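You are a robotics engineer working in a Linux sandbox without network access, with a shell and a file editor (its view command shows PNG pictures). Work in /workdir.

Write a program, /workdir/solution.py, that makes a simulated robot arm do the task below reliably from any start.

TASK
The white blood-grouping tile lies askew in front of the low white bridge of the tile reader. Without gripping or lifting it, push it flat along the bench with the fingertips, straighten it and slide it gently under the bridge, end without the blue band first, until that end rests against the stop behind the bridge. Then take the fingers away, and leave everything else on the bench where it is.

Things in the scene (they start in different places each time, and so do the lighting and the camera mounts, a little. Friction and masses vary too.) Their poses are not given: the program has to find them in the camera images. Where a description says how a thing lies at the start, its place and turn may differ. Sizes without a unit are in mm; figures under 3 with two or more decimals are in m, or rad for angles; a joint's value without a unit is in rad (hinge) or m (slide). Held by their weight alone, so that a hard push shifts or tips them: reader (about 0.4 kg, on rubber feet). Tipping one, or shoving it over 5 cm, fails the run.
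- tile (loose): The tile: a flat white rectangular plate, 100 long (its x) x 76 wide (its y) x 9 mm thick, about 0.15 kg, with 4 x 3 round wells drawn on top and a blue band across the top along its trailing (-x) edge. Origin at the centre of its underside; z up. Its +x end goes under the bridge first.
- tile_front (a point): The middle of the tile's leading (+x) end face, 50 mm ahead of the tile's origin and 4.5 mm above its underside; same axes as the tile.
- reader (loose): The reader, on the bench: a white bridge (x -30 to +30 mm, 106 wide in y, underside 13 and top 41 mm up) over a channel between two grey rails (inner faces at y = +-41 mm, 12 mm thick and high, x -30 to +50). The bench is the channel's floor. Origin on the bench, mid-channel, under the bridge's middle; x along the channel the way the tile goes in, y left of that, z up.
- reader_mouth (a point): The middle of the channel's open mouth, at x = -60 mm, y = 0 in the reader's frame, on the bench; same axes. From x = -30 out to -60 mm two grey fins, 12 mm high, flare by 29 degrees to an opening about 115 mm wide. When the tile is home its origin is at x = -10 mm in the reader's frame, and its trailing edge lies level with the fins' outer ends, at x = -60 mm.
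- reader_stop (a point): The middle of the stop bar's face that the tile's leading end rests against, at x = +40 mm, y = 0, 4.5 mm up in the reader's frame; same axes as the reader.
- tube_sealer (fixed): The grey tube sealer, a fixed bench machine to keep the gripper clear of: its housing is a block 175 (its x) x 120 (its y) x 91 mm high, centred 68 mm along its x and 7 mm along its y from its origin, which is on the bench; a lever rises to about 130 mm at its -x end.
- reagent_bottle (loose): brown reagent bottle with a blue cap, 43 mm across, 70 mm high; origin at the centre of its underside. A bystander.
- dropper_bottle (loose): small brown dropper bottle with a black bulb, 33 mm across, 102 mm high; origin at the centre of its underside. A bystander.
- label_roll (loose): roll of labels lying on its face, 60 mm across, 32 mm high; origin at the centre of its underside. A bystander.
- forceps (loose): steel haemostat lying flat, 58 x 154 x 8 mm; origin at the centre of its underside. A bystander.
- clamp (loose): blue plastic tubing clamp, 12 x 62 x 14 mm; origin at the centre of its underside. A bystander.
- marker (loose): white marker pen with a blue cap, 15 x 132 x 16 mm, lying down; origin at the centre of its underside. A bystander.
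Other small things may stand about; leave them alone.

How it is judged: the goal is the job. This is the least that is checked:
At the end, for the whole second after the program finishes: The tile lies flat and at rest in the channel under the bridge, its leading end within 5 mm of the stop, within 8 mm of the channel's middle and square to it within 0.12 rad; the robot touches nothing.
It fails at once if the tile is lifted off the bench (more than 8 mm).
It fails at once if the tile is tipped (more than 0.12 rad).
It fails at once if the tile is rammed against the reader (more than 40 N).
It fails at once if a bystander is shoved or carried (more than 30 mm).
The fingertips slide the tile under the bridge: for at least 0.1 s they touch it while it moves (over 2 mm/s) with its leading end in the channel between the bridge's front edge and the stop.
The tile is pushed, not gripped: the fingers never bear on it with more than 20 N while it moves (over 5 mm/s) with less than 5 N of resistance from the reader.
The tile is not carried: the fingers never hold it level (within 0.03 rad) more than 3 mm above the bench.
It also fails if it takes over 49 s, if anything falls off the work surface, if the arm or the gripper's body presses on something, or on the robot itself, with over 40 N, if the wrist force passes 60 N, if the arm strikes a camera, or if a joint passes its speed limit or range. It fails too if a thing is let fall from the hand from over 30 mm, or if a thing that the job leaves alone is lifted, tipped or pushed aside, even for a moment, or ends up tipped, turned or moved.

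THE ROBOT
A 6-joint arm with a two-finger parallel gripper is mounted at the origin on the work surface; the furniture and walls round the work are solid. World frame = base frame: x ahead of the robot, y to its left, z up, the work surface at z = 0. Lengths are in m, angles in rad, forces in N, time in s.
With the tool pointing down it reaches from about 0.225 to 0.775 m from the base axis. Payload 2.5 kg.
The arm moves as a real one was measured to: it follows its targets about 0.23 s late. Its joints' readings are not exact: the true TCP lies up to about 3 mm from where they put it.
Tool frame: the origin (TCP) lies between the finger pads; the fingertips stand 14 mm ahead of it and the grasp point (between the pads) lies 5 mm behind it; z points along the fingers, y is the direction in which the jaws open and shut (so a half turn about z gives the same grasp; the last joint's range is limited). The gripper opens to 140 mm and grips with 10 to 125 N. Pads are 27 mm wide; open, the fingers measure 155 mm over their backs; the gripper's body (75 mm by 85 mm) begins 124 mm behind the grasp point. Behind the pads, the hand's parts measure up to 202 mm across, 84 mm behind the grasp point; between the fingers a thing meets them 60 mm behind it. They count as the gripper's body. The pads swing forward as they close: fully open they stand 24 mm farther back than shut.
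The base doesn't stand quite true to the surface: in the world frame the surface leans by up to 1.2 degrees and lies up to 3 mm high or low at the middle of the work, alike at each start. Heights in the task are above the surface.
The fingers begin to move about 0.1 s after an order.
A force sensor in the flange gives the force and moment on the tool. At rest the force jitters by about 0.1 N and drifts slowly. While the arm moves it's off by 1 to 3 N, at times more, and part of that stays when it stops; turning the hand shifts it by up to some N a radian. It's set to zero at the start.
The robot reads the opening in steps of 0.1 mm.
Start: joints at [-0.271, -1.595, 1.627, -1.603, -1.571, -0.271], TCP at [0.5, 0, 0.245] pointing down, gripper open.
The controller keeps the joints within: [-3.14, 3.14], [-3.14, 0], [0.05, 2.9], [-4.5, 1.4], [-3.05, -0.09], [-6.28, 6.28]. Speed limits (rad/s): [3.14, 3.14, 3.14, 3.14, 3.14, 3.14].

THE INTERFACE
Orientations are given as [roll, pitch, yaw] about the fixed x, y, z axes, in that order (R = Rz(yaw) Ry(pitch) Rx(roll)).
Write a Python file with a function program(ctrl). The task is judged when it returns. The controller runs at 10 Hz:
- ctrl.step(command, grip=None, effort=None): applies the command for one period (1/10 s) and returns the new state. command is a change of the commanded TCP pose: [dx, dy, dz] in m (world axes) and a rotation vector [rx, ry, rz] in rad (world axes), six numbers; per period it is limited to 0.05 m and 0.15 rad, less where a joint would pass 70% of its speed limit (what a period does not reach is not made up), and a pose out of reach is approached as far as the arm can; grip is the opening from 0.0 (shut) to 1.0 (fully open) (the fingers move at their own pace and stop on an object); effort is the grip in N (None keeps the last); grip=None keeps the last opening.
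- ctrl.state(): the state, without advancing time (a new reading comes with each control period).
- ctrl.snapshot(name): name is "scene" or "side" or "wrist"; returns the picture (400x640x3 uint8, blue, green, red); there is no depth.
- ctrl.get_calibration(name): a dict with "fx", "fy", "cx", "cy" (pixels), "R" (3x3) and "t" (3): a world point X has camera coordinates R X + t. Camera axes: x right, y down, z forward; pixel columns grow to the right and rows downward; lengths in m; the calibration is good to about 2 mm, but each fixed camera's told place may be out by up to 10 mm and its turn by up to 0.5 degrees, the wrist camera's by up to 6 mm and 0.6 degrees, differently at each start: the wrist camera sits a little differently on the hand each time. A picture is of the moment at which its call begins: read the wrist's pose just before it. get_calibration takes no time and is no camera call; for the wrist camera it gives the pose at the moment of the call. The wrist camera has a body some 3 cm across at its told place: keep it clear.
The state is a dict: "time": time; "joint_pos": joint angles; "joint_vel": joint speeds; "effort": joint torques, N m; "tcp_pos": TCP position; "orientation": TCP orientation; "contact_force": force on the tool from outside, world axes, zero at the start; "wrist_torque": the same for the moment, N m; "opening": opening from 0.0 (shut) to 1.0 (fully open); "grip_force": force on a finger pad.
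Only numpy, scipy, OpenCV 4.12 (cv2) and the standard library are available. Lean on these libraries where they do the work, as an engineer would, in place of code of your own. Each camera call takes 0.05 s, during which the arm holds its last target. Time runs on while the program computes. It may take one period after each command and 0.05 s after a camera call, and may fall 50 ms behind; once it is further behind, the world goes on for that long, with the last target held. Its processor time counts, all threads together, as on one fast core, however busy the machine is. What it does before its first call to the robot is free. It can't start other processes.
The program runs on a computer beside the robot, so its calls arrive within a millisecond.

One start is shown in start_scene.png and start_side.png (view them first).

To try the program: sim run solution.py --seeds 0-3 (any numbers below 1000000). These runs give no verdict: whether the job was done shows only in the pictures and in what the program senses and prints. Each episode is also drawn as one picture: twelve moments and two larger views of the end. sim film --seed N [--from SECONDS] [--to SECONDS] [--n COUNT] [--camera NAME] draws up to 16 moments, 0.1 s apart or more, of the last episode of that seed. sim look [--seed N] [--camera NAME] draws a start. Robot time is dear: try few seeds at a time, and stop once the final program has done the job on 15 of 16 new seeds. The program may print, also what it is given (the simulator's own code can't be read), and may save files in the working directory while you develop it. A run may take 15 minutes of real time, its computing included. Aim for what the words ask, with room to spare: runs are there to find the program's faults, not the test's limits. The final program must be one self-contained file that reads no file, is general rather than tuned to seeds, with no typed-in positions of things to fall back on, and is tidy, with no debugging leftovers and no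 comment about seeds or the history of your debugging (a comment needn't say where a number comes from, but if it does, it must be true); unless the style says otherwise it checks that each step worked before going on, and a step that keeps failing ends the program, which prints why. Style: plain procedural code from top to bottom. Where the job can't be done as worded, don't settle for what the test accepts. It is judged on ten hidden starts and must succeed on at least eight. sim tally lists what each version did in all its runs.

View /workdir/start_scene.png

View /workdir/start_side.png

```bash
cd /workdir; ls -la; sim --help; sim run --help; sim look --help; sim film --help; nproc; python3 -V
```

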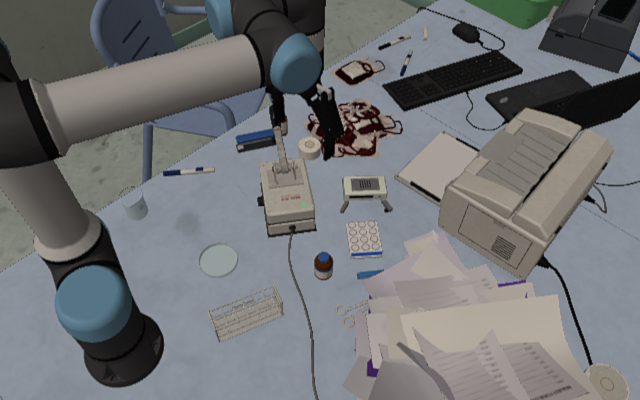

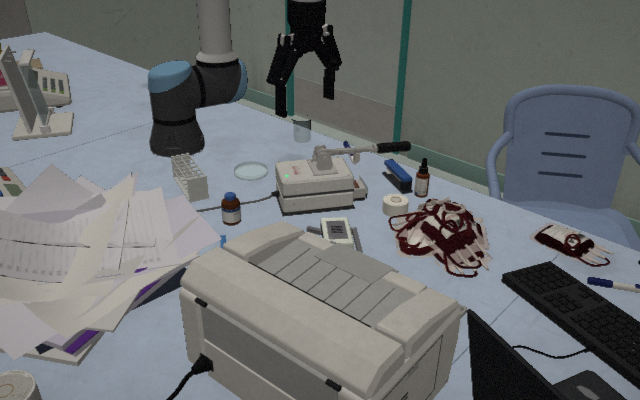

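```text
total 720
drwxr-xr-x  3 agent agent   4096 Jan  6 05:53 .
drwxr-xr-x 23 root  root    4096 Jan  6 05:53 ..
drwxr-xr-x  2 agent agent   4096 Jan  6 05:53 pics
-rw-r--r--  1 agent agent 319050 Jan  1  1970 start_scene.png
-rw-r--r--  1 agent agent 404008 Jan  1  1970 start_side.png
usage: sim [-h] {run,look,film,tally} ...

positional arguments:
  {run,look,film,tally}

options:
  -h, --help            show this help message and exit
usage: sim run [-h] [--seeds SEEDS] [--film] program

positional arguments:
  program

options:
  -h, --help     show this help message and exit
  --seeds SEEDS
  --film
usage: sim look [-h] [--seed SEED] [--camera CAMERA]

options:
  -h, --help       show this help message and exit
  --seed SEED
  --camera CAMERA
usage: sim film [-h] [--seed SEED] [--from START] [--to STOP] [--n N]
                [--camera CAMERA]

options:
  -h, --help       show this help message and exit
  --seed SEED
  --from START
  --to STOP
  --n N
  --camera CAMERA
4
Python 3.13.15
```

```bash
cd /workdir; for s in 0 1 2 3 4 5; do sim look --seed $s --camera scene; done; sim look --seed 0 --camera wrist; sim look --seed 0; ls pics
```

```text
picture: /workdir/pics/look_1.png
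picture: /workdir/pics/look_2.png
picture: /workdir/pics/look_3.png
picture: /workdir/pics/look_4.png
picture: /workdir/pics/look_5.png
picture: /workdir/pics/look_6.png
picture: /workdir/pics/look_7.png
picture: /workdir/pics/look_8.png
look_1.png
look_2.png
look_3.png
look_4.png
look_5.png
look_6.png
look_7.png
look_8.png
```

```bash
cd /workdir; python3 -c "
import cv2,numpy as np
im=[cv2.imread(f'pics/look_{i}.png') for i in range(1,9)]
print([i.shape for i in im])
cv2.imwrite('m.png',np.vstack([np.hstack(im[0:2]),np.hstack(im[2:4]),np.hstack(im[4:6])]))"
```

View /workdir/m.png

View /workdir/pics/look_7.png

```text
[(400, 640, 3), (400, 640, 3), (400, 640, 3), (400, 640, 3), (400, 640, 3), (400, 640, 3), (400, 640, 3), (400, 640, 3)]
```

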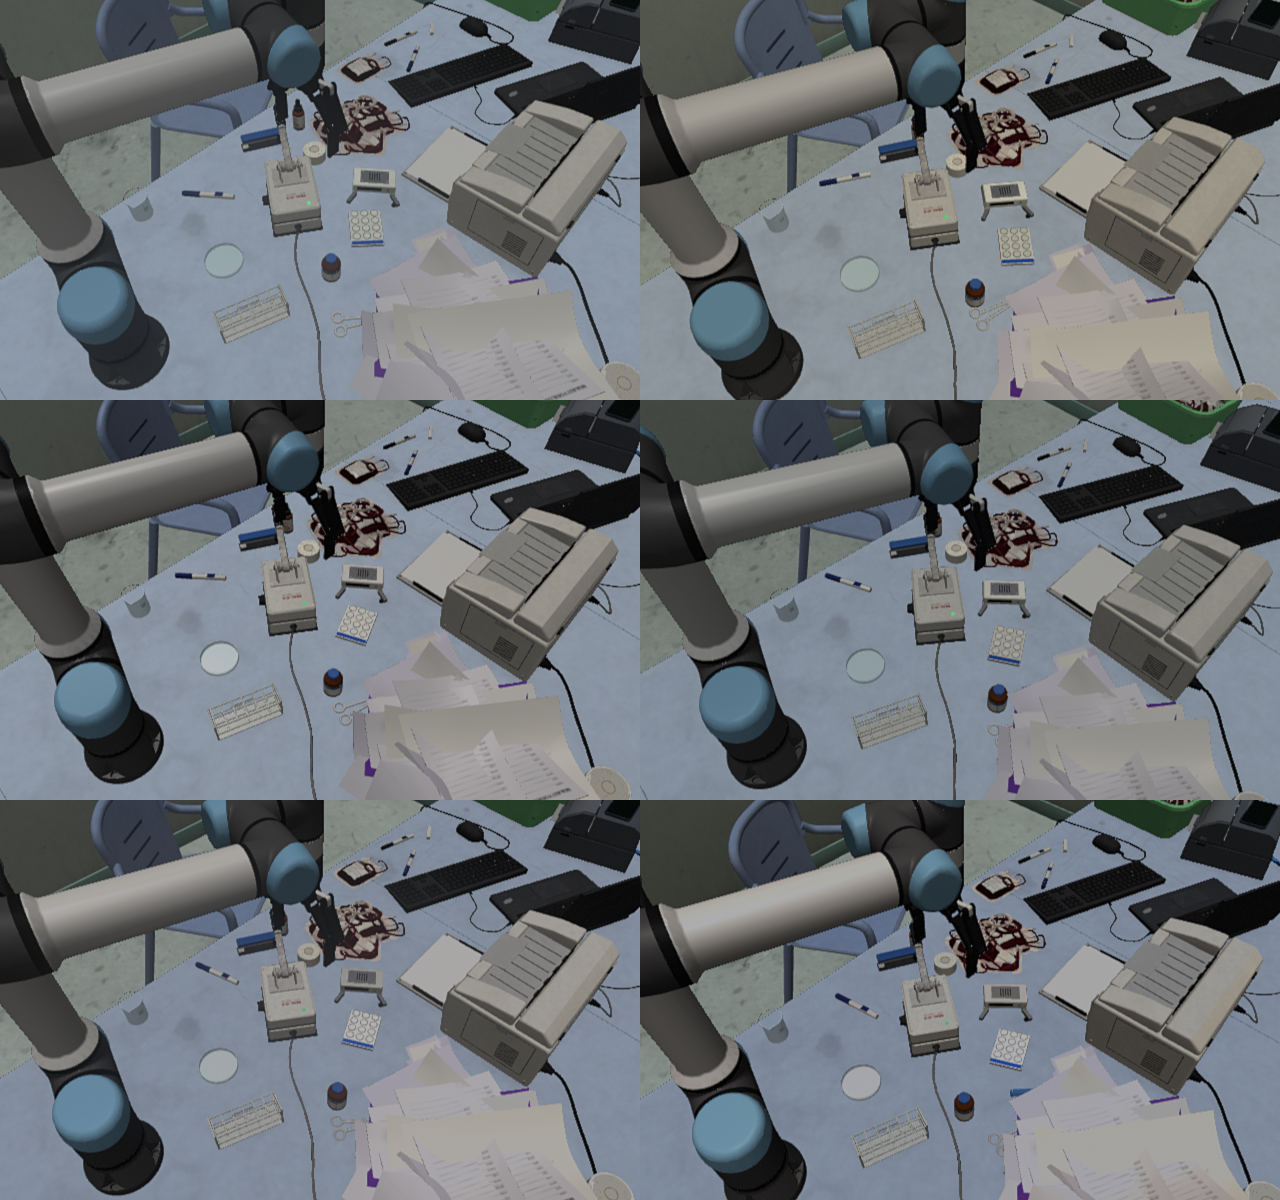

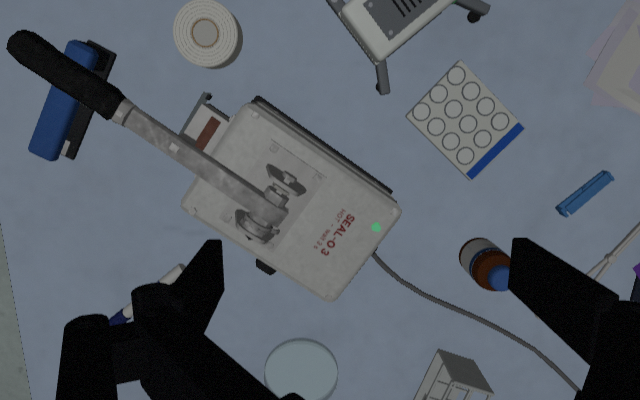

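```bash
cd /workdir; mkdir -p d; cat > p0.py <<'E'
import numpy as np, cv2, pickle
np.set_printoptions(precision=4,suppress=True)
def program(ctrl):
    print(ctrl.state())
    out={}
    for n in ['scene','side','wrist']:
        c=ctrl.get_calibration(n); im=ctrl.snapshot(n)
        R=np.array(c['R']);t=np.array(c['t'])
        print(n,c,-R.T@t)
        out[n]=(c,im)
    pickle.dump(out,open('d/p0.pkl','wb'))
    for i in range(15): s=ctrl.step([0]*6,grip=0.0); print(s['time'],s['opening'],s['contact_force'])
    cv2.imwrite('d/shut.png',ctrl.snapshot('wrist'))
E
sim run p0.py --seeds 0
```

```text
seed 0: ran (3.0 s)
  peaks (forces smoothed over 0.04 s; joint_speed as a share of its limit): {'wrist_N': 0.32, 'joint_speed': 0.0}
  printed:
    {'time': 0.0, 'joint_pos': array([-0.2713, -1.5945,  1.6272, -1.6035, -1.5708, -0.2713]), 'joint_vel': array([ 0.0017, -0.0011, -0.0037, -0.0014, -0.003 ,  0.    ]), 'effort': array([  0.1116, -23.2995, -23.6737,  -2.6191,  -0.0099,   0.0024]), 'tcp_pos': array([0.5   , 0.    , 0.2452]), 'orientation': array([-3.1416,  0.    ,  0.    ]), 'contact_force': array([0., 0., 0.]), 'wrist_torque': array([-0.0001, -0.0011,  0.0006]), 'grip_force': 0.0, 'opening': 0.9996857142857142}
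    scene {'fx': 508.3331690405094, 'fy': 508.3331690405094, 'cx': 319.581564937316, 'cy': 200.994231194385, 'R': array([[ 0.701 , -0.7129, -0.0159],
           [-0.5567, -0.5332, -0.637 ],
           [ 0.4457,  0.4554, -0.7707]]), 't': array([-0.3749,  0.3078,  1.0301])} [-0.0249 -0.5723  0.984 ]
    side {'fx': 580.002405492466, 'fy': 580.002405492466, 'cx': 327.69482453339896, 'cy': 205.37365894932074, 'R': array([[ 0.7446,  0.6674, -0.0063],
           [ 0.3235, -0.3691, -0.8713],
           [-0.5839,  0.6468, -0.4907]]), 't': array([-0.3842, -0.1353,  1.6414])} [ 1.2882 -0.8551  0.6852]
    wrist {'fx': 430.693988004817, 'fy': 430.693988004817, 'cx': 315.474190718017, 'cy': 199.97188569924924, 'R': array([[ 0.0007, -1.    , -0.0002],
           [-0.9752, -0.0008,  0.2212],
           [-0.2212,  0.    , -0.9752]]), 't': array([0.0219, 0.4592, 0.5709])} [0.5741 0.0222 0.4552]
    0.25 0.9996857142857142 [-0.1117 -0.2317  0.0469]
    0.35 0.8407142857142856 [ 0.1687  0.1529 -0.1669]
    0.45 0.6618714285714284 [ 0.205  -0.191  -0.0329]
    0.55 0.4830285714285714 [-0.0465 -0.3731 -0.1706]
    0.65 0.30495 [-0.0289 -0.1257  0.0971]
    0.75 0.12610714285714286 [ 0.174  -0.0612  0.3959]
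    0.85 0.0015285714285714284 [-0.016  -0.179   0.1419]
    0.95 0.0 [-0.018  -0.3984  0.2245]
    1.05 0.0 [-0.1076 -0.3317 -0.014 ]
    1.15 0.0 [ 0.0753 -0.1168 -0.0033]
    1.25 0.0 [-0.0293 -0.1313 -0.0392]
    1.35 0.0 [ 0.1973 -0.4182  0.2275]
    1.45 0.0 [-0.035  -0.1136  0.2021]
    1.55 0.0 [ 0.1401 -0.2732  0.044 ]
    1.65 0.0 [0.053  0.1535 0.149 ]
seed 0 drawn, picture: /workdir/pics/film_1_0.png
1 run
```

View /workdir/d/shut.png

View /workdir/pics/film_1_0.png

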